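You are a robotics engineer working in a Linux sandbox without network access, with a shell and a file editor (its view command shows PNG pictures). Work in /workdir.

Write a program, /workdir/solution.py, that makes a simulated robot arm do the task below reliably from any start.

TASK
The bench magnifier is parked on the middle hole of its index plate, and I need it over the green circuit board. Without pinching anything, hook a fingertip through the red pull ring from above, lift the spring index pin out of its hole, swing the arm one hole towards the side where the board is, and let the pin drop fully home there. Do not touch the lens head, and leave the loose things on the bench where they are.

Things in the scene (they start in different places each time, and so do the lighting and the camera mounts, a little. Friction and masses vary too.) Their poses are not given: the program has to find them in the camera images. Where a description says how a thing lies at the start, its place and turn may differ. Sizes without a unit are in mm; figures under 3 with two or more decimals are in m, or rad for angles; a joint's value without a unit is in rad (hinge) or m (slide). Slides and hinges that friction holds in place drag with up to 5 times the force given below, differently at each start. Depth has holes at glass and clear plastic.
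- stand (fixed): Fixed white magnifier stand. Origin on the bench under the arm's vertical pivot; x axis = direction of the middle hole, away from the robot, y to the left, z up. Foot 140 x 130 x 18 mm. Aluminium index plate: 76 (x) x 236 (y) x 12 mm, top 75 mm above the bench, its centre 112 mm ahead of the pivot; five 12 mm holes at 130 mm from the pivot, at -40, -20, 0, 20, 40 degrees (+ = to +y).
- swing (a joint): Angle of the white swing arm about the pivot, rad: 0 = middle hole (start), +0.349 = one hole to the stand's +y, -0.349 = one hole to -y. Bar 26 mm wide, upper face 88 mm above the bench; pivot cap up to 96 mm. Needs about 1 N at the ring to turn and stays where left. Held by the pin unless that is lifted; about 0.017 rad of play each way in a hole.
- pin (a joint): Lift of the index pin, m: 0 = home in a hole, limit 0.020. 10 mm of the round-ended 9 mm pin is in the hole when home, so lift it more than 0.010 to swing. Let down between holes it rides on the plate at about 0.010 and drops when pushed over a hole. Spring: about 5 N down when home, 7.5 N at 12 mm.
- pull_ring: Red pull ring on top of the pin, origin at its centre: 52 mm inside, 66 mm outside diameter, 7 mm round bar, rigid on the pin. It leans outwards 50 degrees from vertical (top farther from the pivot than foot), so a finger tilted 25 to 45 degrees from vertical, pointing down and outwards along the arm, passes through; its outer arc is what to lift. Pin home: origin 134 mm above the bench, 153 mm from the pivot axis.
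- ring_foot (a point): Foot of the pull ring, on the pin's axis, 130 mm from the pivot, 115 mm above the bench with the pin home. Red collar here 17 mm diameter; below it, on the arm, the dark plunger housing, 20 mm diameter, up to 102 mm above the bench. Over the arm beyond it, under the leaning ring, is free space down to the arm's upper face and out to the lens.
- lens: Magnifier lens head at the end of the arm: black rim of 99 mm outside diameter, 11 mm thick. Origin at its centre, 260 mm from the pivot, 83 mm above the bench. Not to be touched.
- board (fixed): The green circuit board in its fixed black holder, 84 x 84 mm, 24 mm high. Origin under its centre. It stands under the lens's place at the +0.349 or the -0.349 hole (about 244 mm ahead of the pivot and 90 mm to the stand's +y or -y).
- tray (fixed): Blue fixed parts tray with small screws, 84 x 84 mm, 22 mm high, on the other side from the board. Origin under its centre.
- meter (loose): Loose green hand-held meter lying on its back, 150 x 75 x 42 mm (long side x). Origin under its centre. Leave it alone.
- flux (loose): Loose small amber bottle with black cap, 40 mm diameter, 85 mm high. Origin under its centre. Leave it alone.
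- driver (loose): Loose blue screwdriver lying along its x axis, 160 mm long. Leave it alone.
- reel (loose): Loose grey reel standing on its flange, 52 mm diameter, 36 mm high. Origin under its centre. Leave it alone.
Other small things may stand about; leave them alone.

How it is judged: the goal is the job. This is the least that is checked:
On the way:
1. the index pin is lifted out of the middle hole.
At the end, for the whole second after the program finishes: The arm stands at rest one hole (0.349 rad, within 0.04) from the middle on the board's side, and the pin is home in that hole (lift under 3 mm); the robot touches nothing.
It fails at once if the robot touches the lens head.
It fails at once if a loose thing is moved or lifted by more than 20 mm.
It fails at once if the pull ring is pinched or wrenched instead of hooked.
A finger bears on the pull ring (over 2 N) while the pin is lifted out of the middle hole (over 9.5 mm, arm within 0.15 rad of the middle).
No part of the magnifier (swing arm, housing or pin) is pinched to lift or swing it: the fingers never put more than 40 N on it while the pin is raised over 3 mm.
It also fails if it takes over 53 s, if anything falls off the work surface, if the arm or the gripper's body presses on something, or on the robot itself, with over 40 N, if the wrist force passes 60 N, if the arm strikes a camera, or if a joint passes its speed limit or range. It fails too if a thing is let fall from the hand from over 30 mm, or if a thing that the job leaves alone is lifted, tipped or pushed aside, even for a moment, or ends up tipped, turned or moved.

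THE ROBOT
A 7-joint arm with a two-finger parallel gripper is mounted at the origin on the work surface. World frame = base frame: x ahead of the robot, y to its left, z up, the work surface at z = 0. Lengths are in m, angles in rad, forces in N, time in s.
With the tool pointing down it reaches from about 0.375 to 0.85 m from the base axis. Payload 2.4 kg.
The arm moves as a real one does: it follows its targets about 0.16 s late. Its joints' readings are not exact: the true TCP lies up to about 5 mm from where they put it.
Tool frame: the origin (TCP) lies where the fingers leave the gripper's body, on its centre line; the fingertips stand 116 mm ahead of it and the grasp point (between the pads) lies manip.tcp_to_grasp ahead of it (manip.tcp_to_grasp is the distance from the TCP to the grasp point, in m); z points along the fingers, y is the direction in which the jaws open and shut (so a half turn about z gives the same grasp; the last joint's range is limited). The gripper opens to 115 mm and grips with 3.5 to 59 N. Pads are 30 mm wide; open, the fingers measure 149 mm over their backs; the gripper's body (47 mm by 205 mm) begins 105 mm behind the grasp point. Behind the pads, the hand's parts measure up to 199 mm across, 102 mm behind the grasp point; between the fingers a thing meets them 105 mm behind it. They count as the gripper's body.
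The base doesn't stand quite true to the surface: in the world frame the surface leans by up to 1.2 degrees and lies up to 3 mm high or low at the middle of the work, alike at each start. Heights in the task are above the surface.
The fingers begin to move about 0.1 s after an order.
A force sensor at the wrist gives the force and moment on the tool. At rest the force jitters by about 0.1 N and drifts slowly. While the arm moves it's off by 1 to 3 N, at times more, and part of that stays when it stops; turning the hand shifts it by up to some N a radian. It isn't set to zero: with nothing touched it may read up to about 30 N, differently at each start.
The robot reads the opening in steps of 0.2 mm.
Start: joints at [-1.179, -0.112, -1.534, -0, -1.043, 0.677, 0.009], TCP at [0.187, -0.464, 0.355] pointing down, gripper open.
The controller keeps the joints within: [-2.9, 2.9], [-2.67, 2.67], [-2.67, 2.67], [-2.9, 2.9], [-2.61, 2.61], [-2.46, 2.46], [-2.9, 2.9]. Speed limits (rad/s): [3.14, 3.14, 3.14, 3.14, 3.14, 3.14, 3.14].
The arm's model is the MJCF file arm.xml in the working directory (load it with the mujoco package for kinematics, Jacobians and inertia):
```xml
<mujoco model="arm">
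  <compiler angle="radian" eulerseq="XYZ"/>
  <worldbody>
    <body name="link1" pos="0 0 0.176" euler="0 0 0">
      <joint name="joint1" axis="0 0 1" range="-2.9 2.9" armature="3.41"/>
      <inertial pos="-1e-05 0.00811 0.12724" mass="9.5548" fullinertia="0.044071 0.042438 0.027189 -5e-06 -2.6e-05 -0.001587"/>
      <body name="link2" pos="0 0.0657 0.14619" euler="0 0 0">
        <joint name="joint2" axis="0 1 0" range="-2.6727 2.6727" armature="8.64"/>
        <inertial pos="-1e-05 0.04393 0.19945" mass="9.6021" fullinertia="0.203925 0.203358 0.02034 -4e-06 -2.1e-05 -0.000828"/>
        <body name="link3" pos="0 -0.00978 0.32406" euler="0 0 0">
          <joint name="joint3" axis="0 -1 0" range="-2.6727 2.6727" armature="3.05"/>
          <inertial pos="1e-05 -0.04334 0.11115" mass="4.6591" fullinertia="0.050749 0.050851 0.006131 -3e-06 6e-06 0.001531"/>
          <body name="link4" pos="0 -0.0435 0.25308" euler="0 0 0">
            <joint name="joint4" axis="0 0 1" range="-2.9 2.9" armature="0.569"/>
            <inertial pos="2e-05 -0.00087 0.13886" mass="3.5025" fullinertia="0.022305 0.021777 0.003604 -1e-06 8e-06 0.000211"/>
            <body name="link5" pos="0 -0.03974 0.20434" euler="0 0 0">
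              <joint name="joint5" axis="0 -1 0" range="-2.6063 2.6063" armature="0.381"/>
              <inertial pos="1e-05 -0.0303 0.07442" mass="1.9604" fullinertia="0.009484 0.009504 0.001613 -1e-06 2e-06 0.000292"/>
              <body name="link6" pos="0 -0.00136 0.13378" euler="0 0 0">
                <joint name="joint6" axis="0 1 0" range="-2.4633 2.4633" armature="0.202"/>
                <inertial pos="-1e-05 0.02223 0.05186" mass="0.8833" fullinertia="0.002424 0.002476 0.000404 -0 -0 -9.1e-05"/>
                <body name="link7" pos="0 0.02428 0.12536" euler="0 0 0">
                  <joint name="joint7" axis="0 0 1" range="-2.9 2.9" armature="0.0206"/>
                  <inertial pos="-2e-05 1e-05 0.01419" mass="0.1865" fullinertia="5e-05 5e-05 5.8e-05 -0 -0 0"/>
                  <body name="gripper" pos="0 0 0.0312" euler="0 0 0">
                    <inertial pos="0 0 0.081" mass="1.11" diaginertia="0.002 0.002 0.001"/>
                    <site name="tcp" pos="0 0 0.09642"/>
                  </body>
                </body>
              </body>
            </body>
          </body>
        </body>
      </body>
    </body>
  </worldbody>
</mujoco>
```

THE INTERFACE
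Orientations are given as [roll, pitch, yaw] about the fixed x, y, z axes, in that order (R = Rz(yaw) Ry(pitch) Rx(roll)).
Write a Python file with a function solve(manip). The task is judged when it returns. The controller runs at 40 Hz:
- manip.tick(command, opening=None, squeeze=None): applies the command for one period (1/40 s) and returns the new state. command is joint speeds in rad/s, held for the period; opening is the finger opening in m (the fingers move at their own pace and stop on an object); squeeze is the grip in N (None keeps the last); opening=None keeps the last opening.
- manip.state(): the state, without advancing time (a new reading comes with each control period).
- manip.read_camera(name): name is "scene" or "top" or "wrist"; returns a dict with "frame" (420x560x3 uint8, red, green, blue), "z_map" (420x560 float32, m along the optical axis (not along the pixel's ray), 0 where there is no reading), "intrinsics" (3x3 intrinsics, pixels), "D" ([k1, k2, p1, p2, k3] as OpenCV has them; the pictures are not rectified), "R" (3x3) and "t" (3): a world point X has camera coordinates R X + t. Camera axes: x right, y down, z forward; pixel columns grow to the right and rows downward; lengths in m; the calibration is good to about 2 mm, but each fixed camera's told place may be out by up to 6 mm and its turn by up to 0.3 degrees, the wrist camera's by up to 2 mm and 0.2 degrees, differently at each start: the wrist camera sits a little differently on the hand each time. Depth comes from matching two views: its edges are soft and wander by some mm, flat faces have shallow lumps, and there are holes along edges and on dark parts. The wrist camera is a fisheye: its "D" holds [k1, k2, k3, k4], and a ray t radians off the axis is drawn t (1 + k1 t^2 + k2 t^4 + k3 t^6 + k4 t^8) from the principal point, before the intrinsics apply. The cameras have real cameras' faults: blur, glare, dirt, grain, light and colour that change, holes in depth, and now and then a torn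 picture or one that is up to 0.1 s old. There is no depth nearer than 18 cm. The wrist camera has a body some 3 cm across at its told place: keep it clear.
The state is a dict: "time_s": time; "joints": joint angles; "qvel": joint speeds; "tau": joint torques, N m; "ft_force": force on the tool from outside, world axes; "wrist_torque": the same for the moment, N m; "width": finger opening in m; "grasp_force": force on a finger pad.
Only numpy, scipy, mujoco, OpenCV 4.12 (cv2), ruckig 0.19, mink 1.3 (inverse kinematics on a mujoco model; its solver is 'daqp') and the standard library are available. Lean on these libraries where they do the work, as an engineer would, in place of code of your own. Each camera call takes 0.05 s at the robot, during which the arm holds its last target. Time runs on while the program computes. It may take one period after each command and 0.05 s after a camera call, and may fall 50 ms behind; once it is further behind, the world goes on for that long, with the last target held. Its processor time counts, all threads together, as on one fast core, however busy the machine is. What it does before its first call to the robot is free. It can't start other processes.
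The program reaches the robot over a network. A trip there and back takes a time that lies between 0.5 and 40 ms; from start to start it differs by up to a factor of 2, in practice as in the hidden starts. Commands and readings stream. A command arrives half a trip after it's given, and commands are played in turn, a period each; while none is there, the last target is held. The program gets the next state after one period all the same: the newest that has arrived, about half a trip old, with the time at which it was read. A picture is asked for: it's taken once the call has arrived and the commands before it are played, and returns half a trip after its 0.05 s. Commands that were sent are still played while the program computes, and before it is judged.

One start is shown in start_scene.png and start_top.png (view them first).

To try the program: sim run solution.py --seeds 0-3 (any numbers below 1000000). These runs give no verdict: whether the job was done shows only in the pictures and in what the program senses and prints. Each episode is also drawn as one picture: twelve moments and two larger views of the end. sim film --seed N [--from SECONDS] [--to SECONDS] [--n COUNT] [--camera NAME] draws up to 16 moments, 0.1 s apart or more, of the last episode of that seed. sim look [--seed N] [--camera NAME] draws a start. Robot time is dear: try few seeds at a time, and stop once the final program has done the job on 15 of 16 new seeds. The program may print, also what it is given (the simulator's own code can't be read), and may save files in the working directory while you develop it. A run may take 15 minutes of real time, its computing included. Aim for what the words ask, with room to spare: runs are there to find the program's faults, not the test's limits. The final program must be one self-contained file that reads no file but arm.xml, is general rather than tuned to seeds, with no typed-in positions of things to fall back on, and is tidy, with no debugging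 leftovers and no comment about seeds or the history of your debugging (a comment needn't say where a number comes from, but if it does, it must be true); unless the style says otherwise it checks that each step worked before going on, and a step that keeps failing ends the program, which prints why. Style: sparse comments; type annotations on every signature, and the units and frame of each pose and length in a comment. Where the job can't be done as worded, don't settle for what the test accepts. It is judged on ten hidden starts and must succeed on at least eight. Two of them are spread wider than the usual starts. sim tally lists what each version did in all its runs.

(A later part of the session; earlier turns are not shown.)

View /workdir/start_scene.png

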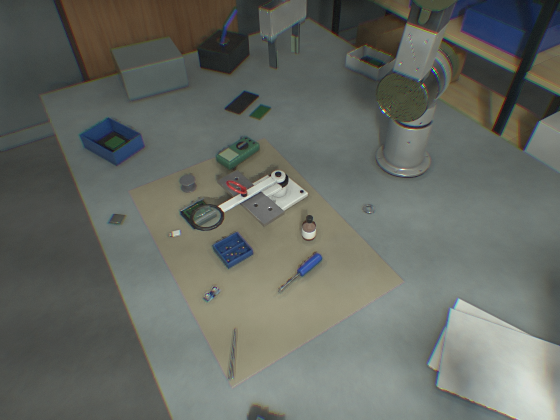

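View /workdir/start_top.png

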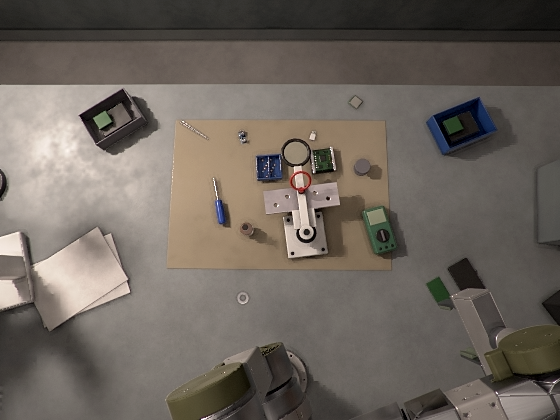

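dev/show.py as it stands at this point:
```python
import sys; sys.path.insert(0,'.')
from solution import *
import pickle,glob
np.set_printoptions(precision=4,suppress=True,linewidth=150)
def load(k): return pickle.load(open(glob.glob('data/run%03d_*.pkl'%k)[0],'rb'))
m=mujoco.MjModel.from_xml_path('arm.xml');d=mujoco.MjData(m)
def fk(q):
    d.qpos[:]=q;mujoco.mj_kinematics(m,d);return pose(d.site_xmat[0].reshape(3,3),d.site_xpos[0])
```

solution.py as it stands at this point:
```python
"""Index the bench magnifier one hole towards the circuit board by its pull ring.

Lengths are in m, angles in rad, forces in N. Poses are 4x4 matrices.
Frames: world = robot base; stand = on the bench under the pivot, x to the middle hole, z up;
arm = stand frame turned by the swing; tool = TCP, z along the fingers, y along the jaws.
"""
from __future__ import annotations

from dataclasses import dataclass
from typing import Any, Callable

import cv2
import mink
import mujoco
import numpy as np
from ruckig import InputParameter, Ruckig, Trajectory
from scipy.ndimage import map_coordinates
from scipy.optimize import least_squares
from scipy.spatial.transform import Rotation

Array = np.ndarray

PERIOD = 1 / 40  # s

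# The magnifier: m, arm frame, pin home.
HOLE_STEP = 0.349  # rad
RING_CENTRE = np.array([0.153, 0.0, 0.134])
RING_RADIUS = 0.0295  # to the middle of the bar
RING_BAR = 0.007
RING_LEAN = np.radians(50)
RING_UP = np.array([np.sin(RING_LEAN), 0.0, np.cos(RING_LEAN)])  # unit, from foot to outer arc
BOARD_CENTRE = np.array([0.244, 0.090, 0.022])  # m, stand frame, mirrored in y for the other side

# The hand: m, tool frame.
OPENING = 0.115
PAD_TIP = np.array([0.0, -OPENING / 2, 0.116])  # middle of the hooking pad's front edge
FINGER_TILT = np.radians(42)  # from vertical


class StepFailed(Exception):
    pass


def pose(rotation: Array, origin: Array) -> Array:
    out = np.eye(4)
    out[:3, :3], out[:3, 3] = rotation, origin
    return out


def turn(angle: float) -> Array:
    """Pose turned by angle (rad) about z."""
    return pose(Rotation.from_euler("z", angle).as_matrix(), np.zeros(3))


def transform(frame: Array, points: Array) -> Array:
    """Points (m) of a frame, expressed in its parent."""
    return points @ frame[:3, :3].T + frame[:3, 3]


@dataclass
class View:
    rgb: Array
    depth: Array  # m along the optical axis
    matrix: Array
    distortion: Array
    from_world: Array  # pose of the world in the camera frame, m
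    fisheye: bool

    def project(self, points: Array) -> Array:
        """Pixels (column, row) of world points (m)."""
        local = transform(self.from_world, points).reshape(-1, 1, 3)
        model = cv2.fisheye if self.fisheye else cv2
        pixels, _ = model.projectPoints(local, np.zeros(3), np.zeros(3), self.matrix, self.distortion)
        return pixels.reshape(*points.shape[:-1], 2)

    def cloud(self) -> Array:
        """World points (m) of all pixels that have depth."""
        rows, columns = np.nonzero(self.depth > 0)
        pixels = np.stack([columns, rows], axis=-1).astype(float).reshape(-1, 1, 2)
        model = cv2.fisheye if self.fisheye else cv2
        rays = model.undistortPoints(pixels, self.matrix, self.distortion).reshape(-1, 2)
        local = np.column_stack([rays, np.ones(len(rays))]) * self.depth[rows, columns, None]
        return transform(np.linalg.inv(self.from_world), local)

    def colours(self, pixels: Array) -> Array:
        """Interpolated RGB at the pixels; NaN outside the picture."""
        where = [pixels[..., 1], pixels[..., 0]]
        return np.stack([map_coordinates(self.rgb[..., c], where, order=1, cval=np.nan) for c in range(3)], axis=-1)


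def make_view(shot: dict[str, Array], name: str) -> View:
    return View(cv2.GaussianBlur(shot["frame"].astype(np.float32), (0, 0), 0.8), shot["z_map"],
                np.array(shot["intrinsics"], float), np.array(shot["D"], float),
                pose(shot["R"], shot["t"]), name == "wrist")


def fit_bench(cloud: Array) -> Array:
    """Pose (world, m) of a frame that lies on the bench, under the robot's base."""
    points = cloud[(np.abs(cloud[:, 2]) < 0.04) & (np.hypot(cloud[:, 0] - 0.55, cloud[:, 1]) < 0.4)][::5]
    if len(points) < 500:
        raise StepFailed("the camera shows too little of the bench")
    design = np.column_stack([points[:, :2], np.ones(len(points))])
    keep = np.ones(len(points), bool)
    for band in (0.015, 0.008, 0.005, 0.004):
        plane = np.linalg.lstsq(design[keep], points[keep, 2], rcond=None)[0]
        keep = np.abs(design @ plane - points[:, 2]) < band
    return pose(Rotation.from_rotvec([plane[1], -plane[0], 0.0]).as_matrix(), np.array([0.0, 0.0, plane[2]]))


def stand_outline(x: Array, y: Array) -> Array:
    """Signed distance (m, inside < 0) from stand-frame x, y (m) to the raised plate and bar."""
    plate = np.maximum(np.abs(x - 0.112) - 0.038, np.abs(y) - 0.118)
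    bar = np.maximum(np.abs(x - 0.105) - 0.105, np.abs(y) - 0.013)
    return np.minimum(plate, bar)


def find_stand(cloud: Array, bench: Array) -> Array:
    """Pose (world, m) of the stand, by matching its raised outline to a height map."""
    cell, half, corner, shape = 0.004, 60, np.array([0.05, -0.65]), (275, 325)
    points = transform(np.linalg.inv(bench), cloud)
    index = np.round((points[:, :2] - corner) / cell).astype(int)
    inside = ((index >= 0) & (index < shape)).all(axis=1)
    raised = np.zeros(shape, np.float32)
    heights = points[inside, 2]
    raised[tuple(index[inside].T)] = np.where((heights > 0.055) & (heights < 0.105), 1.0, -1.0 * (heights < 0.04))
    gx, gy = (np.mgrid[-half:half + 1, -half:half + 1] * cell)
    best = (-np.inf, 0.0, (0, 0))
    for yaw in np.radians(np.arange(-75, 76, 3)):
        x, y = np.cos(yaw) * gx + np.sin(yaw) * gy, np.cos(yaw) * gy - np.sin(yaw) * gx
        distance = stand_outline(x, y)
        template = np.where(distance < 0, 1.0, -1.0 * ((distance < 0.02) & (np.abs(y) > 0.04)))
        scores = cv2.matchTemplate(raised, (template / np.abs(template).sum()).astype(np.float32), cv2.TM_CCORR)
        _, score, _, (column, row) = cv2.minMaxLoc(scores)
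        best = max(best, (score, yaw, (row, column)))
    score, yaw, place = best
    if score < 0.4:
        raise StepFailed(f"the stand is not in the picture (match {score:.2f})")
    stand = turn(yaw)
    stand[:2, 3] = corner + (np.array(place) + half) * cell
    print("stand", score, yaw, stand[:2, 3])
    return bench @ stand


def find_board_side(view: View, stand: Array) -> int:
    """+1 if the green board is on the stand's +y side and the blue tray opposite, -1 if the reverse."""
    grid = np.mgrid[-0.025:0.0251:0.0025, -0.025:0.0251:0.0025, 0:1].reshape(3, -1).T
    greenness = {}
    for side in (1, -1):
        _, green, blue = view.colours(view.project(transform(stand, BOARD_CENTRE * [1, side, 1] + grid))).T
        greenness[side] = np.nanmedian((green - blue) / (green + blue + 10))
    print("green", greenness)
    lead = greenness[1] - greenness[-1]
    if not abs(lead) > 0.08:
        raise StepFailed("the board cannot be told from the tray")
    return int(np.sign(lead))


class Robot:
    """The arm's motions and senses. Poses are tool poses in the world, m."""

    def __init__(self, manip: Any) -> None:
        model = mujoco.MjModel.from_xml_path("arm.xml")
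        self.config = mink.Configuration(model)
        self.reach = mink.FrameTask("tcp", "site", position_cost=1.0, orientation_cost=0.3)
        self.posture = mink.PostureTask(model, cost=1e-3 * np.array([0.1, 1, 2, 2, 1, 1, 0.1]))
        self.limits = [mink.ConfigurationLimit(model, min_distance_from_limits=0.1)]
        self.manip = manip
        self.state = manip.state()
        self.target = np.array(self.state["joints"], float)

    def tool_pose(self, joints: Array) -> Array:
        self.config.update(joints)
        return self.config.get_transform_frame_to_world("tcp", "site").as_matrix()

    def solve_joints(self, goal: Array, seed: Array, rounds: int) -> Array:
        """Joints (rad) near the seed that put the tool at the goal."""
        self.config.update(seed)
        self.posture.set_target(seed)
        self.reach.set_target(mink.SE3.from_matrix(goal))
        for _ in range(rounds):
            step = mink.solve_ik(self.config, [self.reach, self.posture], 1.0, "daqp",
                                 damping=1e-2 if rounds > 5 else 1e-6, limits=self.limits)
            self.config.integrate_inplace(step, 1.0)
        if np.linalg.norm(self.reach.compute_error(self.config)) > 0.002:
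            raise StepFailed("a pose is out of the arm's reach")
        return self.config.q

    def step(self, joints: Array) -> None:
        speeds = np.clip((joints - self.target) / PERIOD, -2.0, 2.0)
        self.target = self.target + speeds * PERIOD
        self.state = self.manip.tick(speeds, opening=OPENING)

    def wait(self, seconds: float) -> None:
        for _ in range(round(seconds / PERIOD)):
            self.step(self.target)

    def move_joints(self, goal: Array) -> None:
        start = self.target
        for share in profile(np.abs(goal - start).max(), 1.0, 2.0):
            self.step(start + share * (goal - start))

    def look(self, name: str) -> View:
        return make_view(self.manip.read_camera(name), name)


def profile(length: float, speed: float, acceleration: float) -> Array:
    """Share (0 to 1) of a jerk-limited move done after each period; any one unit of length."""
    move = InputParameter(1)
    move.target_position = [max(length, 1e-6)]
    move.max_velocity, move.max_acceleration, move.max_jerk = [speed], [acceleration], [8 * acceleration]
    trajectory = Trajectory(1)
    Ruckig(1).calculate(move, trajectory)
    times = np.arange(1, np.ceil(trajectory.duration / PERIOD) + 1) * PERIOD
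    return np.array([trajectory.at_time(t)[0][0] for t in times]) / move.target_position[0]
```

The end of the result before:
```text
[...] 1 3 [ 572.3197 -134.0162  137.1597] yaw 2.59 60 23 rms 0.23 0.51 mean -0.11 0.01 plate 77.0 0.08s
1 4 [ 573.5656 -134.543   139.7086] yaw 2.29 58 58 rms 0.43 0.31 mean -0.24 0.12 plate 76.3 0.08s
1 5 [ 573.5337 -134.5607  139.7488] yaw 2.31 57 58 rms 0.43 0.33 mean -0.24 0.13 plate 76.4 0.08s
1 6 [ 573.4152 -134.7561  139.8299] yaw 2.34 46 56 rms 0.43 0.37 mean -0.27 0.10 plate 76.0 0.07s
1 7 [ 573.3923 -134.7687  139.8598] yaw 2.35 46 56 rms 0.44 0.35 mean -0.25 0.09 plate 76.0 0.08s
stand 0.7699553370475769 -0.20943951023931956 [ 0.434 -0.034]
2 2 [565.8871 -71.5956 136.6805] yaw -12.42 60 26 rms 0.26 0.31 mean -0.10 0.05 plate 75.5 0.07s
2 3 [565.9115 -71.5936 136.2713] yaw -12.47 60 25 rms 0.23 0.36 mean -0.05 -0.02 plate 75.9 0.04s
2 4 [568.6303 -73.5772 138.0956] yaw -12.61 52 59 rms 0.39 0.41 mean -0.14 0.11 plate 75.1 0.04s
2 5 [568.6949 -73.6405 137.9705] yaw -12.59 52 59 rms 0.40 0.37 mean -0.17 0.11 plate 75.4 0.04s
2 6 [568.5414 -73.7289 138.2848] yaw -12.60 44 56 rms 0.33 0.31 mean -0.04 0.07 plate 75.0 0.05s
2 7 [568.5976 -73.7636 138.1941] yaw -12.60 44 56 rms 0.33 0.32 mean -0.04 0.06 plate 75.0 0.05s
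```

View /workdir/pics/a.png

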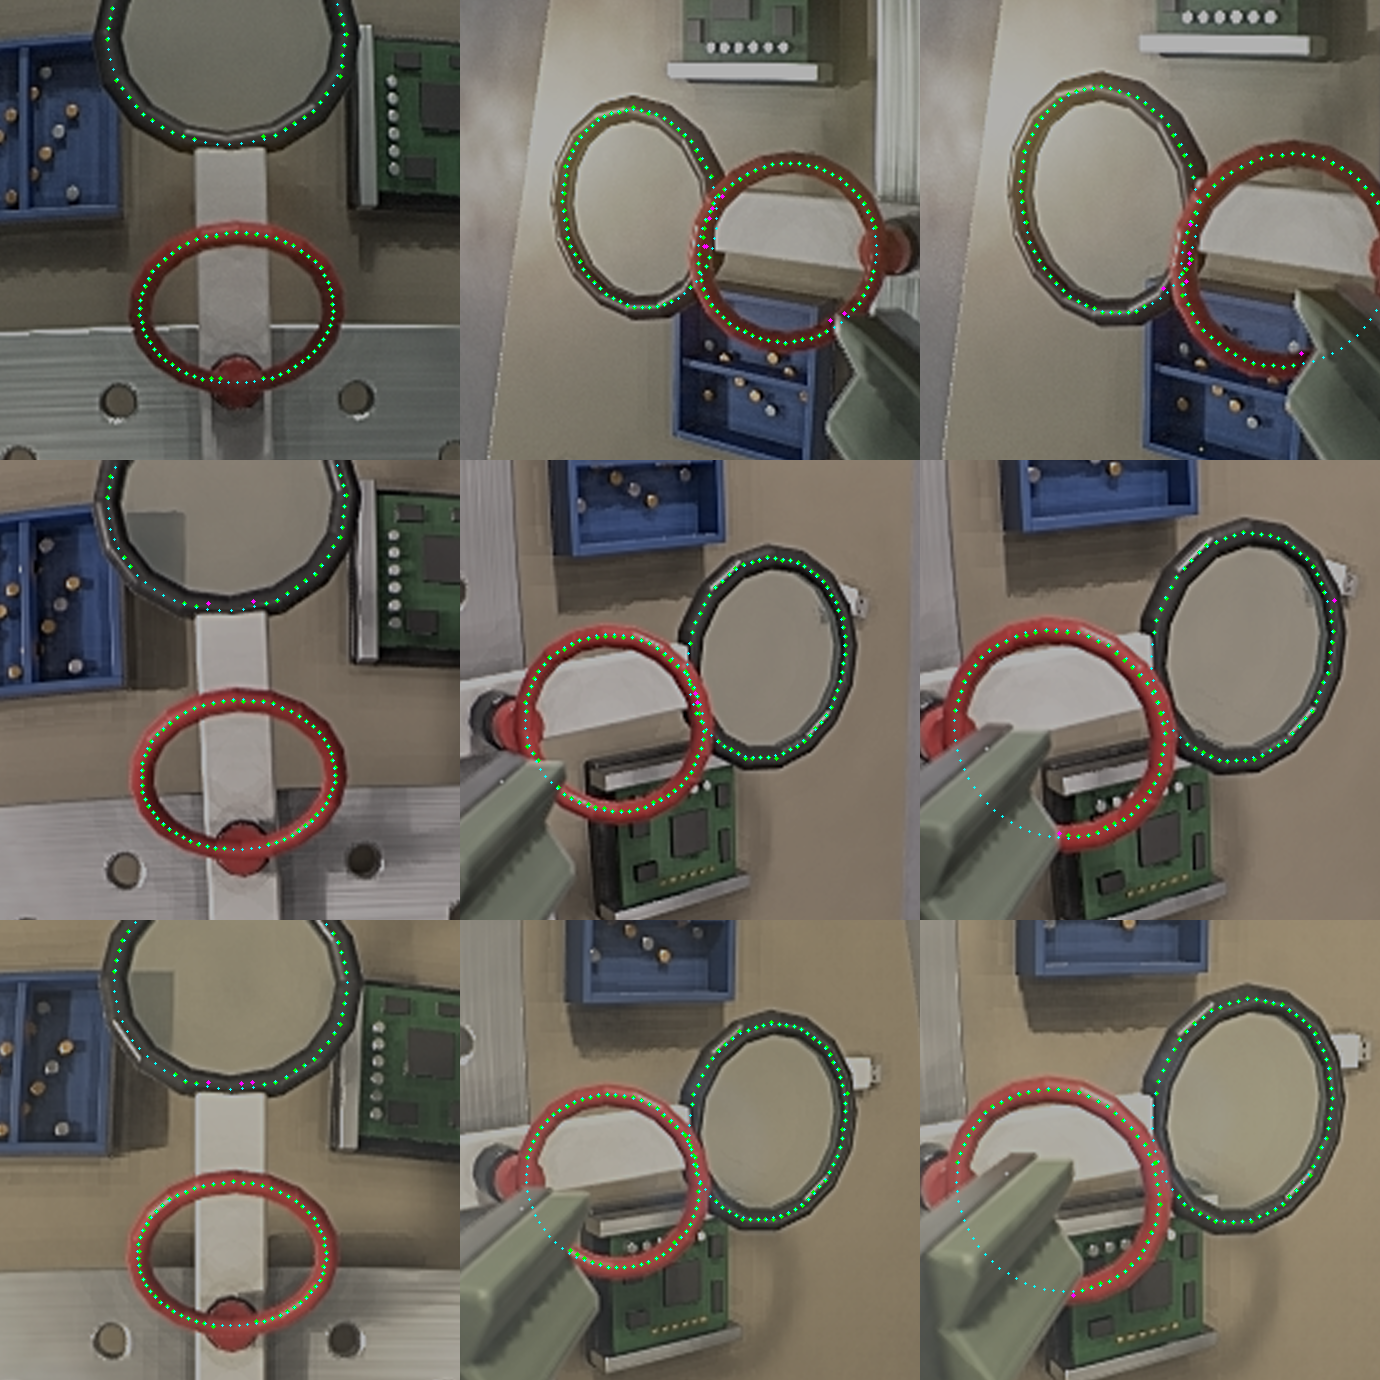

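```bash
cd /workdir; cat > solution.py <<'E'
"""Index the bench magnifier one hole towards the circuit board, by its pull ring.

The hand stays wide open. Its lower finger goes through the ring with the pad facing up and
outwards, and the wrist camera measures the pin's lift and the arm's swing after every move.

Lengths are in m, angles in rad, forces in N; a pose is a 4x4 matrix. Frames:
  world  the robot's base
  stand  on the bench under the pivot, x towards the middle hole, z up
  arm    the stand frame, turned about z by the swing
  tool   at the TCP, z along the fingers, y along the jaws' travel
"""
from dataclasses import dataclass
from typing import Any, Callable, NamedTuple, TypeVar

import cv2
import mink
import mujoco
import numpy as np
from ruckig import InputParameter, Ruckig, Trajectory
from scipy.ndimage import map_coordinates
from scipy.optimize import least_squares
from scipy.spatial.transform import Rotation

Array = np.ndarray
Result = TypeVar("Result")

PERIOD = 1 / 40  # s
LAST_TRY = 38.0  # s; a later attempt might not end in time

# The magnifier with its pin home: m and rad, arm frame.
HOLE_STEP = 0.349
RING_CENTRE = np.array([0.153, 0.0, 0.134])
RING_RADIUS, RING_BAR = 0.0295, 0.007  # radius to the middle of the bar; the bar's thickness
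RING_LEAN = np.radians(50)
LENS_CENTRE = np.array([0.260, 0.0, 0.083])
LENS_RADIUS, LENS_BAR = 0.0435, 0.011
BOARD_CENTRE = np.array([0.244, 0.090, 0.022])  # m, stand frame, when on the +y side

# The hand: m, tool frame.
OPENING = 0.115
FINGER_LENGTH = 0.116
PAD_WIDTH = 0.030

# The hook: m and rad, arm frame.
FINGER_TILT = np.radians(42)  # from vertical
ALONG_FINGER = np.array([np.sin(FINGER_TILT), 0.0, -np.cos(FINGER_TILT)])
PAD_NORMAL = np.array([np.cos(FINGER_TILT), 0.0, np.sin(FINGER_TILT)])
PAD_OFFSET = 0.010  # of the pad from the ring's centre, along its normal, while going in
PAD_GAP = np.sqrt((RING_RADIUS - RING_BAR / 2) ** 2 - (PAD_WIDTH / 2) ** 2) - PAD_OFFSET
FREE_RISE = PAD_GAP / PAD_NORMAL[2]  # of the hand before the pad meets the outer arc
STAND_OFF, THROUGH = -0.060, 0.030  # of the fingertip past the ring's centre, along the finger
CARRY_LIFT, HOME_LIFT = 0.015, 0.002  # of the pin: while swinging; the most that counts as home
SURVEY_POINT = np.array([0.110, 0.0, 0.350])  # m, stand frame: the TCP for the look from above

# Change in wrist force that stops a move, N.
FREE_FORCE, HOOKED_FORCE = 8.0, 25.0

# Spread allowed to a fit: shift x, y, z (m, arm frame), swing (rad), lift (m).
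PARKED_DOUBT = np.array([0.01, 0.01, 0.01, 0.1, 1e-5])
MOVING_DOUBT = np.array([0.0005, 0.0005, 0.0005, 0.1, 0.01])


class StepFailed(Exception):
    """A step did not work; the message says why."""


def retry(tries: int, step: Callable[[], Result]) -> Result:
    for _ in range(tries - 1):
        try:
            return step()
        except StepFailed as why:
            print(f"Trying again: {why}")
    return step()


def pose(rotation: Array, origin: Array) -> Array:
    """Pose from a rotation matrix and an origin (m), both in the parent frame."""
    out = np.eye(4)
    out[:3, :3], out[:3, 3] = rotation, origin
    return out


def turn(angle: float) -> Array:
    """Pose turned by an angle (rad) about its parent's z."""
    return pose(Rotation.from_euler("z", angle).as_matrix(), np.zeros(3))


def heading(frame: Array) -> float:
    """Angle (rad) of a pose's x axis about its parent's z."""
    return float(np.arctan2(frame[1, 0], frame[0, 0]))


def transform(frame: Array, points: Array) -> Array:
    """Points (m) given in a frame, expressed in its parent."""
    return points @ frame[:3, :3].T + frame[:3, 3]


# ---------------------------------------------------------------- seeing


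@dataclass
class View:
    rgb: Array
    depth: Array  # m, along the optical axis
    matrix: Array
    distortion: Array
    from_world: Array  # pose of the world in the camera frame, m
    lens_model: Any  # cv2 or cv2.fisheye

    def project(self, points: Array) -> Array:
        """Pixels (column, row) of world points (m)."""
        local = transform(self.from_world, points).reshape(-1, 1, 3)
        pixels, _ = self.lens_model.projectPoints(local, np.zeros(3), np.zeros(3), self.matrix, self.distortion)
        return pixels.reshape(-1, 2)

    def cloud(self) -> Array:
        """World points (m) of the pixels that have depth."""
        rows, columns = np.nonzero(self.depth > 0)
        if len(rows) == 0:
            raise StepFailed("the picture has no depth")
        pixels = np.column_stack([columns, rows]).astype(float).reshape(-1, 1, 2)
        rays = self.lens_model.undistortPoints(pixels, self.matrix, self.distortion).reshape(-1, 2)
        local = np.column_stack([rays, np.ones(len(rays))]) * self.depth[rows, columns, None]
        return transform(np.linalg.inv(self.from_world), local)

    def colours(self, pixels: Array) -> Array:
        """Interpolated RGB at the pixels; NaN outside the picture."""
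        where = [pixels[..., 1], pixels[..., 0]]
        return np.stack([map_coordinates(self.rgb[..., c], where, order=1, cval=np.nan) for c in range(3)], axis=-1)


def make_view(shot: dict[str, Array], camera: str) -> View:
    return View(cv2.GaussianBlur(shot["frame"].astype(np.float32), (0, 0), 0.8), shot["z_map"],
                np.array(shot["intrinsics"], float), np.array(shot["D"], float),
                pose(shot["R"], shot["t"]), cv2.fisheye if camera == "wrist" else cv2)


def fit_bench(cloud: Array) -> Array:
    """Pose (world, m) of a frame lying on the bench under the robot's base, from world points (m)."""
    radius = np.hypot(cloud[:, 0], cloud[:, 1])
    points = cloud[(np.abs(cloud[:, 2]) < 0.04) & (cloud[:, 0] > 0.2) & (radius < 0.85)][::5]
    design = np.column_stack([points[:, :2], np.ones(len(points))])
    keep = np.ones(len(points), bool)
    for band in (0.015, 0.008, 0.005, 0.004):
        if keep.sum() < 500:
            raise StepFailed("the picture shows too little of the bench")
        plane = np.linalg.lstsq(design[keep], points[keep, 2], rcond=None)[0]
        keep = np.abs(design @ plane - points[:, 2]) < band
    return pose(Rotation.from_rotvec([plane[1], -plane[0], 0.0]).as_matrix(), np.array([0.0, 0.0, plane[2]]))


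def stand_template(x: Array, y: Array) -> Array:
    """At stand-frame x, y (m): 1 on the index plate and the bar, -1 in a band around the plate."""
    plate = np.maximum(np.abs(x - 0.112) - 0.038, np.abs(y) - 0.118)
    bar = np.maximum(np.abs(x - 0.105) - 0.105, np.abs(y) - 0.013)
    return np.where(np.minimum(plate, bar) < 0, 1.0, -1.0 * ((plate < 0.02) & (np.abs(y) > 0.04)))


def find_stand(view: View) -> Array:
    """Rough pose (world, m) of the stand, by matching its raised parts to a height map."""
    cell, corner = 0.004, np.array([0.0, -0.7])  # m, bench frame
    shape, half = (300, 350), 60  # cells
    cloud = view.cloud()
    bench = fit_bench(cloud)
    points = transform(np.linalg.inv(bench), cloud)
    index = np.round((points[:, :2] - corner) / cell).astype(int)
    inside = ((index >= 0) & (index < shape)).all(axis=1)
    heights = points[inside, 2]
    raised = np.zeros(shape, np.float32)
    raised[tuple(index[inside].T)] = np.where((heights > 0.055) & (heights < 0.105), 1.0, -1.0 * (heights < 0.04))

    x, y = np.mgrid[-half:half + 1, -half:half + 1] * cell
    matches = []
    for yaw in np.radians(np.arange(-80, 81, 2)):
        template = stand_template(np.cos(yaw) * x + np.sin(yaw) * y, np.cos(yaw) * y - np.sin(yaw) * x)
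        scores = cv2.matchTemplate(raised, (template / np.abs(template).sum()).astype(np.float32), cv2.TM_CCORR)
        _, score, _, (column, row) = cv2.minMaxLoc(scores)
        matches.append((score, yaw, row, column))
    score, yaw, row, column = max(matches)
    if score < 0.45:
        raise StepFailed(f"the stand is not in the picture (best match {score:.2f})")
    stand = turn(yaw)
    stand[:2, 3] = corner + (np.array([row, column]) + half) * cell
    return bench @ stand


def find_board_side(view: View, stand: Array) -> int:
    """+1 if the green board is on the +y side of the stand (world pose, m), -1 if the blue tray is."""
    patch = np.mgrid[-10:11, -10:11, 0:1].reshape(3, -1).T * 0.0025  # m, stand frame
    greenness = []
    for side in (1, -1):
        _, green, blue = view.colours(view.project(transform(stand, BOARD_CENTRE * [1, side, 1] + patch))).T
        greenness.append(np.nanmedian((green - blue) / (green + blue + 10)))
    lead = greenness[0] - greenness[1]
    if not abs(lead) > 0.06:
        raise StepFailed("the board cannot be told from the tray")
    return int(np.sign(lead))


def redness(rgb: Array) -> Array:
    return (rgb[..., 0] - rgb[..., 1:].max(axis=-1)) / (rgb[..., 0] + 20)


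def darkness(rgb: Array) -> Array:
    return -0.5 * np.log(rgb.mean(axis=-1) + 20)


def trace_hoop(view: View, points: Array, bar: float, feature: Callable[[Array], Array],
               search: float) -> tuple[Array, Array, Array]:
    """Find a hoop of round bar (m thick) within search (m) of its expected world points (m).

    Returns for each point the pixel in the middle of the bar, the hoop's normal in the picture,
    and whether both of the bar's edges showed.
    """
    pixels = view.project(points)
    tangents = np.roll(pixels, -1, axis=0) - np.roll(pixels, 1, axis=0)
    normals = tangents[:, ::-1] * [1, -1] / np.linalg.norm(tangents, axis=1, keepdims=True)
    scale = view.matrix[0, 0] / np.linalg.norm(transform(view.from_world, points.mean(axis=0)))  # pixels per m
    offsets = np.arange(-search * scale, search * scale, 0.25)

    def across(shift: float) -> Array:
        return feature(view.colours(pixels[:, None] + (offsets + shift)[:, None] * normals[:, None]))

    half = bar * scale / 2
    edges = np.nan_to_num([across(sign * (half - 1.5)) - across(sign * (half + 1.5)) for sign in (-1, 1)])
    weaker = edges.min(axis=0)
    best = (edges.sum(axis=0) + weaker).argmax(axis=1)
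    return pixels + offsets[best, None] * normals, normals, weaker[np.arange(len(points)), best] > 0.06


def fit_magnifier(view: View, arm: Array, lift: float, doubt: Array) -> tuple[Array, float]:
    """Refine the arm's pose (world, m) and the pin's lift (m) on the red ring and the lens's black rim."""
    angles = np.linspace(0, 2 * np.pi, 64, endpoint=False)[:, None]
    sideways = np.sin(angles) * [0, 1, 0]
    ring = RING_CENTRE + RING_RADIUS * (np.cos(angles) * [np.sin(RING_LEAN), 0, np.cos(RING_LEAN)] + sideways)
    rim = LENS_CENTRE + LENS_RADIUS * (np.cos(angles) * [1, 0, 0] + sideways)

    def moved_arm(change: Array) -> Array:
        return arm @ pose(np.eye(3), change[:3]) @ turn(change[3])

    def hoops(change: Array) -> Array:
        return transform(moved_arm(change), np.vstack([ring + [0, 0, lift + change[4]], rim]))

    def misfit(change: Array) -> Array:
        return np.sum((view.project(hoops(change)) - found) * normals, axis=1)

    change = np.zeros(5)
    for search in (0.020, 0.008, 0.003):
        ring_points, rim_points = np.split(hoops(change), 2)
        found, normals, seen = map(np.concatenate, zip(trace_hoop(view, ring_points, RING_BAR, redness, search),
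                                                       trace_hoop(view, rim_points, LENS_BAR, darkness, search)))
        for loss in ("soft_l1", "cauchy"):
            change = least_squares(lambda c: np.concatenate([misfit(c)[seen], c / doubt]), change,
                                   x_scale=doubt, loss=loss, ftol=1e-4).x
    ring_share, rim_share = (seen & (np.abs(misfit(change)) < 1.5)).reshape(2, -1).mean(axis=1)
    if ring_share < 0.35 or rim_share < 0.25:
        raise StepFailed(f"the picture shows only {ring_share:.0%} of the ring and {rim_share:.0%} of the lens")
    return moved_arm(change), lift + change[4]


# ---------------------------------------------------------------- moving


def profile(length: float, speed: float, acceleration: float) -> Array:
    """Share (0 to 1) of a jerk-limited move done after each period; m or rad, and s."""
    move = InputParameter(1)
    move.target_position = [max(length, 1e-6)]
    move.max_velocity, move.max_acceleration, move.max_jerk = [speed], [acceleration], [8 * acceleration]
    trajectory = Trajectory(1)
    Ruckig(1).calculate(move, trajectory)
    times = np.arange(1, np.ceil(trajectory.duration / PERIOD) + 1) * PERIOD
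    return np.array([trajectory.at_time(t)[0][0] for t in times]) / move.target_position[0]


class Robot:
    def __init__(self, manip: Any) -> None:
        model = mujoco.MjModel.from_xml_path("arm.xml")
        self.config = mink.Configuration(model)
        self.reach = mink.FrameTask("tcp", "site", position_cost=1.0, orientation_cost=0.3)
        self.posture = mink.PostureTask(model, cost=1e-3 * np.array([0.1, 1, 2, 2, 1, 1, 0.1]))
        self.limits = [mink.ConfigurationLimit(model, min_distance_from_limits=0.1)]
        self.manip = manip
        self.state = manip.state()
        self.target = np.array(self.state["joints"], float)  # rad
        self.force_zero = np.array(self.state["ft_force"], float)  # N, world

    def look(self, camera: str) -> View:
        return make_view(self.manip.read_camera(camera), camera)

    def solve_joints(self, goal: Array, seed: Array, rounds: int, damping: float) -> Array:
        """Joints (rad) near the seed that put the tool at the goal (world pose, m)."""
        self.config.update(seed)
        self.posture.set_target(seed)
        self.reach.set_target(mink.SE3.from_matrix(goal))
        for _ in range(rounds):
            step = mink.solve_ik(self.config, [self.reach, self.posture], 1.0, "daqp", damping, limits=self.limits)
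            self.config.integrate_inplace(step, 1.0)
        if np.linalg.norm(self.reach.compute_error(self.config)) > 0.003:
            raise StepFailed("the ring is out of the arm's reach")
        return self.config.q

    def step(self, joints: Array) -> None:
        speeds = np.clip((joints - self.target) / PERIOD, -2.0, 2.0)
        self.target = self.target + speeds * PERIOD
        self.state = self.manip.tick(speeds, opening=OPENING)

    def settle(self, seconds: float = 0.35) -> None:
        for _ in range(round(seconds / PERIOD)):
            self.step(self.target)

    def load(self) -> float:
        """Force (N) on the hand since it last came to rest in free air."""
        return float(np.linalg.norm(self.state["ft_force"] - self.force_zero))

    def travel(self, goal: Array, posture: Array) -> None:
        """Move through free air to a tool pose (world, m), with the joints near a posture (rad)."""
        start, end = self.target, self.solve_joints(goal, posture, rounds=60, damping=1e-2)
        for share in profile(np.abs(end - start).max(), 1.0, 2.0):
            self.step(start + share * (end - start))
        self.settle(0.6)
        # Commands are relative, so any offset between the readings and the targets is dropped here.
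        self.target = np.array(self.state["joints"], float)
        self.force_zero = np.array(self.state["ft_force"], float)


def sight_magnifier(robot: Robot, arm: Array, lift: float, doubt: Array) -> tuple[Array, float]:
    """The arm's pose (world, m) and the pin's lift (m), once two wrist pictures agree on them."""
    fits: list[tuple[Array, float]] = []
    trouble = "the wrist pictures disagree about the ring"
    for _ in range(6):
        try:
            new_arm, new_lift = fit_magnifier(robot.look("wrist"), arm, lift, doubt)
        except StepFailed as why:
            trouble = str(why)
            continue
        for old_arm, old_lift in fits:
            apart = np.linalg.norm(transform(new_arm, RING_CENTRE) - transform(old_arm, RING_CENTRE))
            if apart < 0.0015 and abs(new_lift - old_lift) < 0.001:
                return new_arm, (new_lift + old_lift) / 2
        fits.append((new_arm, new_lift))
    raise StepFailed(trouble)


# ---------------------------------------------------------------- the job


class Place(NamedTuple):
    """Where the hooking finger is, relative to the ring in the middle hole."""

    swing: float  # rad, about the stand's z
    rise: float  # m, along the stand's z
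    depth: float  # m, of the fingertip past the ring's centre, along the finger


class Hook:
    """One finger of the open hand, working the pull ring."""

    def __init__(self, robot: Robot, stand: Array, goal: float) -> None:
        """The stand's pose is in the world, m; the goal is the swing to reach, rad."""
        self.robot, self.stand, self.goal = robot, stand, goal
        self.place = Place(0.0, 0.0, STAND_OFF)
        self.swing, self.lift = 0.0, 0.0  # rad and m, as last seen
        # Either finger will do; this choice keeps the last joint away from its limits.
        self.hand = 1.0 if heading(stand) + goal / 2 > 0 else -1.0

    def tool_pose(self, place: Place) -> Array:
        """Tool pose (world, m) that puts the finger at a place."""
        jaws = self.hand * PAD_NORMAL
        rotation = np.column_stack([np.cross(jaws, ALONG_FINGER), jaws, ALONG_FINGER])
        tcp = (RING_CENTRE + (PAD_OFFSET + OPENING / 2) * PAD_NORMAL
               + (place.depth - FINGER_LENGTH) * ALONG_FINGER + [0, 0, place.rise])
        return self.stand @ turn(place.swing) @ pose(rotation, tcp)

    def move(self, speed: float, force_limit: float, **changes: float) -> None:
        """Change the place (m, rad) at a fingertip speed (m/s); back off if the load (N) passes the limit."""
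        start, end = np.array(self.place), np.array(self.place._replace(**changes))
        length = np.linalg.norm((end - start) * [RING_CENTRE[0], 1, 1])
        trail = [(self.place, self.robot.target)]
        for share in profile(length, speed, 0.12):
            self.place = Place(*(start + share * (end - start)))
            self.robot.step(self.robot.solve_joints(self.tool_pose(self.place), self.robot.target, 2, 1e-6))
            trail.append((self.place, self.robot.target))
            load = self.robot.load()
            if load > force_limit:
                for self.place, joints in trail[::-3][:6] :
                    self.robot.step(joints)
                self.robot.settle()
                raise StepFailed(f"the finger met {load:.0f} N while changing its {' and '.join(changes)}")
        self.robot.settle()

    def observe(self, swing: float, lift: float) -> None:
        """Measure the swing (rad) and the lift (m), starting from the expected ones."""
        arm, self.lift = sight_magnifier(self.robot, self.stand @ turn(swing), lift, MOVING_DOUBT)
        self.swing = heading(np.linalg.inv(self.stand) @ arm)
        print(f"t={self.robot.state['time_s']:.1f} place={np.round(self.place,4)} swing={self.swing:.4f} lift={self.lift*1e3:.1f} shift={np.round((np.linalg.inv(self.stand) @ arm)[:3,3]*1e3,1)} F={np.round(arm[:3,:3].T@(self.robot.state['ft_force']-self.robot.force_zero),1)} g={self.robot.state['grasp_force']:.1f}")

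    def approach(self) -> None:
        posture = np.array([0.0, -0.25, -1.9, 0.0, -1.2, -0.5, self.hand * np.pi / 2])  # rad, elbow open
        self.robot.travel(self.tool_pose(self.place), posture)

    def thread(self) -> None:
        """Aim at the parked ring from just outside it, and put the fingertip through."""
        self.move(0.06, HOOKED_FORCE, depth=STAND_OFF)
        self.stand, _ = sight_magnifier(self.robot, self.stand, 0.0, PARKED_DOUBT)
        self.robot.align(self.tool_pose(self.place))
        self.move(0.06, FREE_FORCE, depth=-0.015)
        self.move(0.03, FREE_FORCE, depth=THROUGH)

    def raise_pin(self) -> None:
        """Lift until the pin is seen clear of the plate and short of its stop."""
        lift = CARRY_LIFT - 0.004
        rise = FREE_RISE + lift
        for _ in range(4):
            self.move(0.02, HOOKED_FORCE, rise=rise)
            self.observe(self.swing, lift)
            if abs(self.lift - CARRY_LIFT) < 0.0015:
                return
            if self.lift < HOME_LIFT:
                raise StepFailed("the ring did not rise with the finger")
            lift, rise = CARRY_LIFT, rise + CARRY_LIFT - self.lift
        raise StepFailed(f"the pin's lift stays at {self.lift * 1000:.0f} mm")

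    def swing_to(self, swing: float) -> None:
        """Carry the lifted ring round until the arm is seen at a swing (rad)."""
        for _ in range(4):
            self.move(0.025, HOOKED_FORCE, swing=self.place.swing + swing - self.swing)
            self.observe(swing, self.lift)
            if abs(self.swing - swing) < 0.005:
                return
            if abs(self.swing - self.place.swing) > 0.08:
                break
        raise StepFailed(f"the arm does not follow the finger (swing {self.swing:.3f} rad)")

    def lower_pin(self) -> None:
        self.move(0.015, HOOKED_FORCE, rise=0.0)

    def withdraw(self) -> None:
        self.lower_pin()
        self.move(0.05, HOOKED_FORCE, depth=STAND_OFF)

    def seated(self) -> bool:
        """Look whether the pin is home in the goal hole."""
        self.observe(self.swing, 0.0)
        return self.lift < HOME_LIFT and abs(self.swing - self.goal) < 0.03

    def index(self) -> None:
        """Lift, swing and let down; if the pin lands on the plate, try a little to either side."""
        for offset in (0.0, 0.02, -0.02):  # rad
            self.raise_pin()
            self.swing_to(self.goal + offset)
            self.lower_pin()
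            if self.seated():
                return
            if self.robot.state["time_s"] > LAST_TRY:
                break
        raise StepFailed(f"the pin does not drop home (lift {self.lift * 1000:.0f} mm)")


def survey(robot: Robot) -> tuple[Array, int]:
    """The stand's pose (world, m) and the board's side, from the top camera and then from close above."""
    stand = retry(4, lambda: find_stand(robot.look("top")))
    posture = np.array([0.0, -0.1, -1.5, 0.0, -1.3, 0.4, 0.0])  # rad, hand down
    robot.travel(stand @ pose(np.diag([-1.0, 1.0, -1.0]), SURVEY_POINT), posture)
    stand, _ = sight_magnifier(robot, stand, 0.0, PARKED_DOUBT)
    return stand, retry(4, lambda: find_board_side(robot.look("wrist"), stand))


def solve(manip: Any) -> None:
    robot = Robot(manip)
    try:
        stand, side = survey(robot)
        hook = Hook(robot, stand, side * HOLE_STEP)
        hook.approach()
        try:
            retry(2, hook.thread)
            hook.index()
        finally:
            hook.withdraw()
        if not hook.seated():
            raise StepFailed("the pin is not home in the board's hole after letting go")
        print(f"Done: swing {hook.swing:+.3f} rad, pin lift {hook.lift * 1000:.1f} mm.")
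    except StepFailed as why:
        print(f"Stopped: {why}.")
E
python - <<'E'
s=open('/workdir/solution.py').read()
s=s.replace("""        self.robot.align(self.tool_pose(self.place))
""","""        self.robot.travel(self.tool_pose(self.place), self.robot.target)
""").replace("trail[::-3][:6] :","trail[::-3][:6]:")
open('/workdir/solution.py','w').write(s)
E
cat > dev/t_kin.py <<'E'
import sys,time; sys.path.insert(0,'dev')
from show import *
import itertools
class M:
    def __init__(s): s.q=np.array([-1.179,-0.112,-1.534,0,-1.043,0.677,0.009]);s.Q=[];s.V=[]
    def state(s): return dict(joints=s.q.copy(),ft_force=np.zeros(3),time_s=len(s.Q)/40)
    def tick(s,c,opening=None): s.q=s.q+c/40;s.Q.append(s.q);s.V.append(c);return s.state()
worst={}
for px,py,yaw,side in itertools.product((.36,.44,.56),(-.22,0,.22),(-.6,-.2,.2,.6),(1,-1)):
    S=turn(yaw);S[:2,3]=px,py;mm=M();r=Robot(mm)
    try:
        r.travel(S@pose(np.diag([-1.,1,-1]),SURVEY_POINT),np.array([0.0, -0.1, -1.5, 0.0, -1.3, 0.4, 0.0]))
        h=Hook(r,S,side*HOLE_STEP);h.approach();n=len(mm.Q)
        h.move(.06,9,depth=THROUGH);h.move(.02,9,rise=.032);h.move(.025,9,swing=h.goal);h.withdraw()
    except StepFailed as e: print(px,py,yaw,side,e,mm.q);continue
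    Q=np.array(mm.Q);tips=np.array([[x,y,.116] for x in(-.015,.015) for y in (-.075,-.057,.057,.075)])
    zmin=min(transform(fk(q),tips)[:,2].min() for q in Q[:n])
    for k,v in dict(zmin=-zmin,j3=abs(Q[:,2]).max(),j2=abs(Q[:,1]).max(),j5=abs(Q[:,4]).max(),j6=abs(Q[:,5]).max(),j56=abs(Q[:,4]-Q[:,5]).max(),j7=abs(Q[:,6]).max(),v=abs(np.array(mm.V[n:])).max(),T=n/40).items():
        if v>worst.get(k,(-9,))[0]: worst[k]=(round(v,3),px,py,yaw,side)
print(worst)
E
python dev/t_kin.py
```

```text
{'zmin': (np.float64(-0.161), 0.36, -0.22, 0.6, 1), 'j3': (np.float64(2.186), 0.36, 0, -0.2, -1), 'j2': (np.float64(0.691), 0.36, 0, -0.2, 1), 'j5': (np.float64(1.592), 0.36, 0, 0.6, 1), 'j6': (np.float64(0.777), 0.56, 0.22, 0.2, -1), 'j56': (np.float64(1.792), 0.56, -0.22, -0.2, 1), 'j7': (np.float64(2.8), 0.36, 0.22, 0.2, -1), 'v': (np.float64(0.378), 0.36, 0, 0.2, -1), 'T': (6.2, 0.36, 0.22, 0.2, 1)}
```

```bash
cd /workdir; python - <<'E'
s=open('solution.py').read()
s=s.replace("""        self.hand = 1.0 if heading(stand) + goal / 2 > 0 else -1.0
""","""        x, y, _ = transform(stand, RING_CENTRE)
        self.hand = 1.0 if heading(stand) + goal / 2 > np.arctan2(y, x) else -1.0
""")
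open('solution.py','w').write(s)
s=open('dev/t_kin.py').read()
s=s.replace("    for k,v in dict(","    dr=min(np.linalg.norm(transform(fk(q),tips)-transform(S,RING_CENTRE),axis=1).min() for q in Q[:n])\n    for k,v in dict(dr=-dr,")
open('dev/t_kin.py','w').write(s)
E
python dev/t_kin.py; cat solution.py dev/log.py > dev/t.py; sim run dev/t.py --seeds 4
```

```text
{'dr': (np.float64(-0.057), 0.36, 0.22, -0.6, 1), 'zmin': (np.float64(-0.161), 0.36, -0.22, 0.6, 1), 'j3': (np.float64(2.186), 0.36, 0, -0.2, -1), 'j2': (np.float64(0.691), 0.36, 0, -0.2, 1), 'j5': (np.float64(1.592), 0.36, 0, 0.6, 1), 'j6': (np.float64(0.777), 0.56, 0.22, 0.2, -1), 'j56': (np.float64(1.792), 0.56, -0.22, -0.2, 1), 'j7': (np.float64(2.091), 0.36, 0, -0.2, 1), 'v': (np.float64(0.378), 0.36, 0, 0.2, -1), 'T': (5.9, 0.44, 0.22, 0.6, -1)}
seed 4: ran (26.23 s, 0.32 s of it while the program computed)
  peaks (forces smoothed over 0.04 s; joint_speed as a share of its limit): {'wrist_N': 17.83, 'joint_speed': 0.32}
  printed:
    t=13.0 place=[0.     0.0278 0.03  ] swing=0.0009 lift=6.9 shift=[-0.2 -0.4  0.7] F=[-4.  -0.5 -6.7] g=3.6
    t=14.2 place=[0.     0.0359 0.03  ] swing=0.0026 lift=14.7 shift=[-0.5 -0.2  1.1] F=[-8.6 -0.5 -8.6] g=5.6
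    t=17.3 place=[-0.3516  0.0359  0.03  ] swing=-0.3333 lift=19.0 shift=[-0.6 -0.7  0.4] F=[-15.   -1.1 -10.2] g=8.0
    t=18.2 place=[-0.3672  0.0359  0.03  ] swing=-0.3469 lift=19.0 shift=[-0.6 -0.8  0.3] F=[-14.7  -0.8 -10. ] g=8.0
    t=21.4 place=[-0.3672  0.      0.03  ] swing=-0.3320 lift=-1.5 shift=[-0.5 -1.6  0.2] F=[-7.7 -2.1  1.5] g=2.5
    t=24.6 place=[-0.3672  0.     -0.06  ] swing=-0.3353 lift=-1.0 shift=[-0.4 -0.7 -0.1] F=[-0.3  0.  -0.1] g=0.0
    Done: swing -0.335 rad, pin lift -1.0 mm.
    saved data/run003_52778.pkl
seed 4 drawn, picture: /workdir/pics/film_5_4.png
1 run
```

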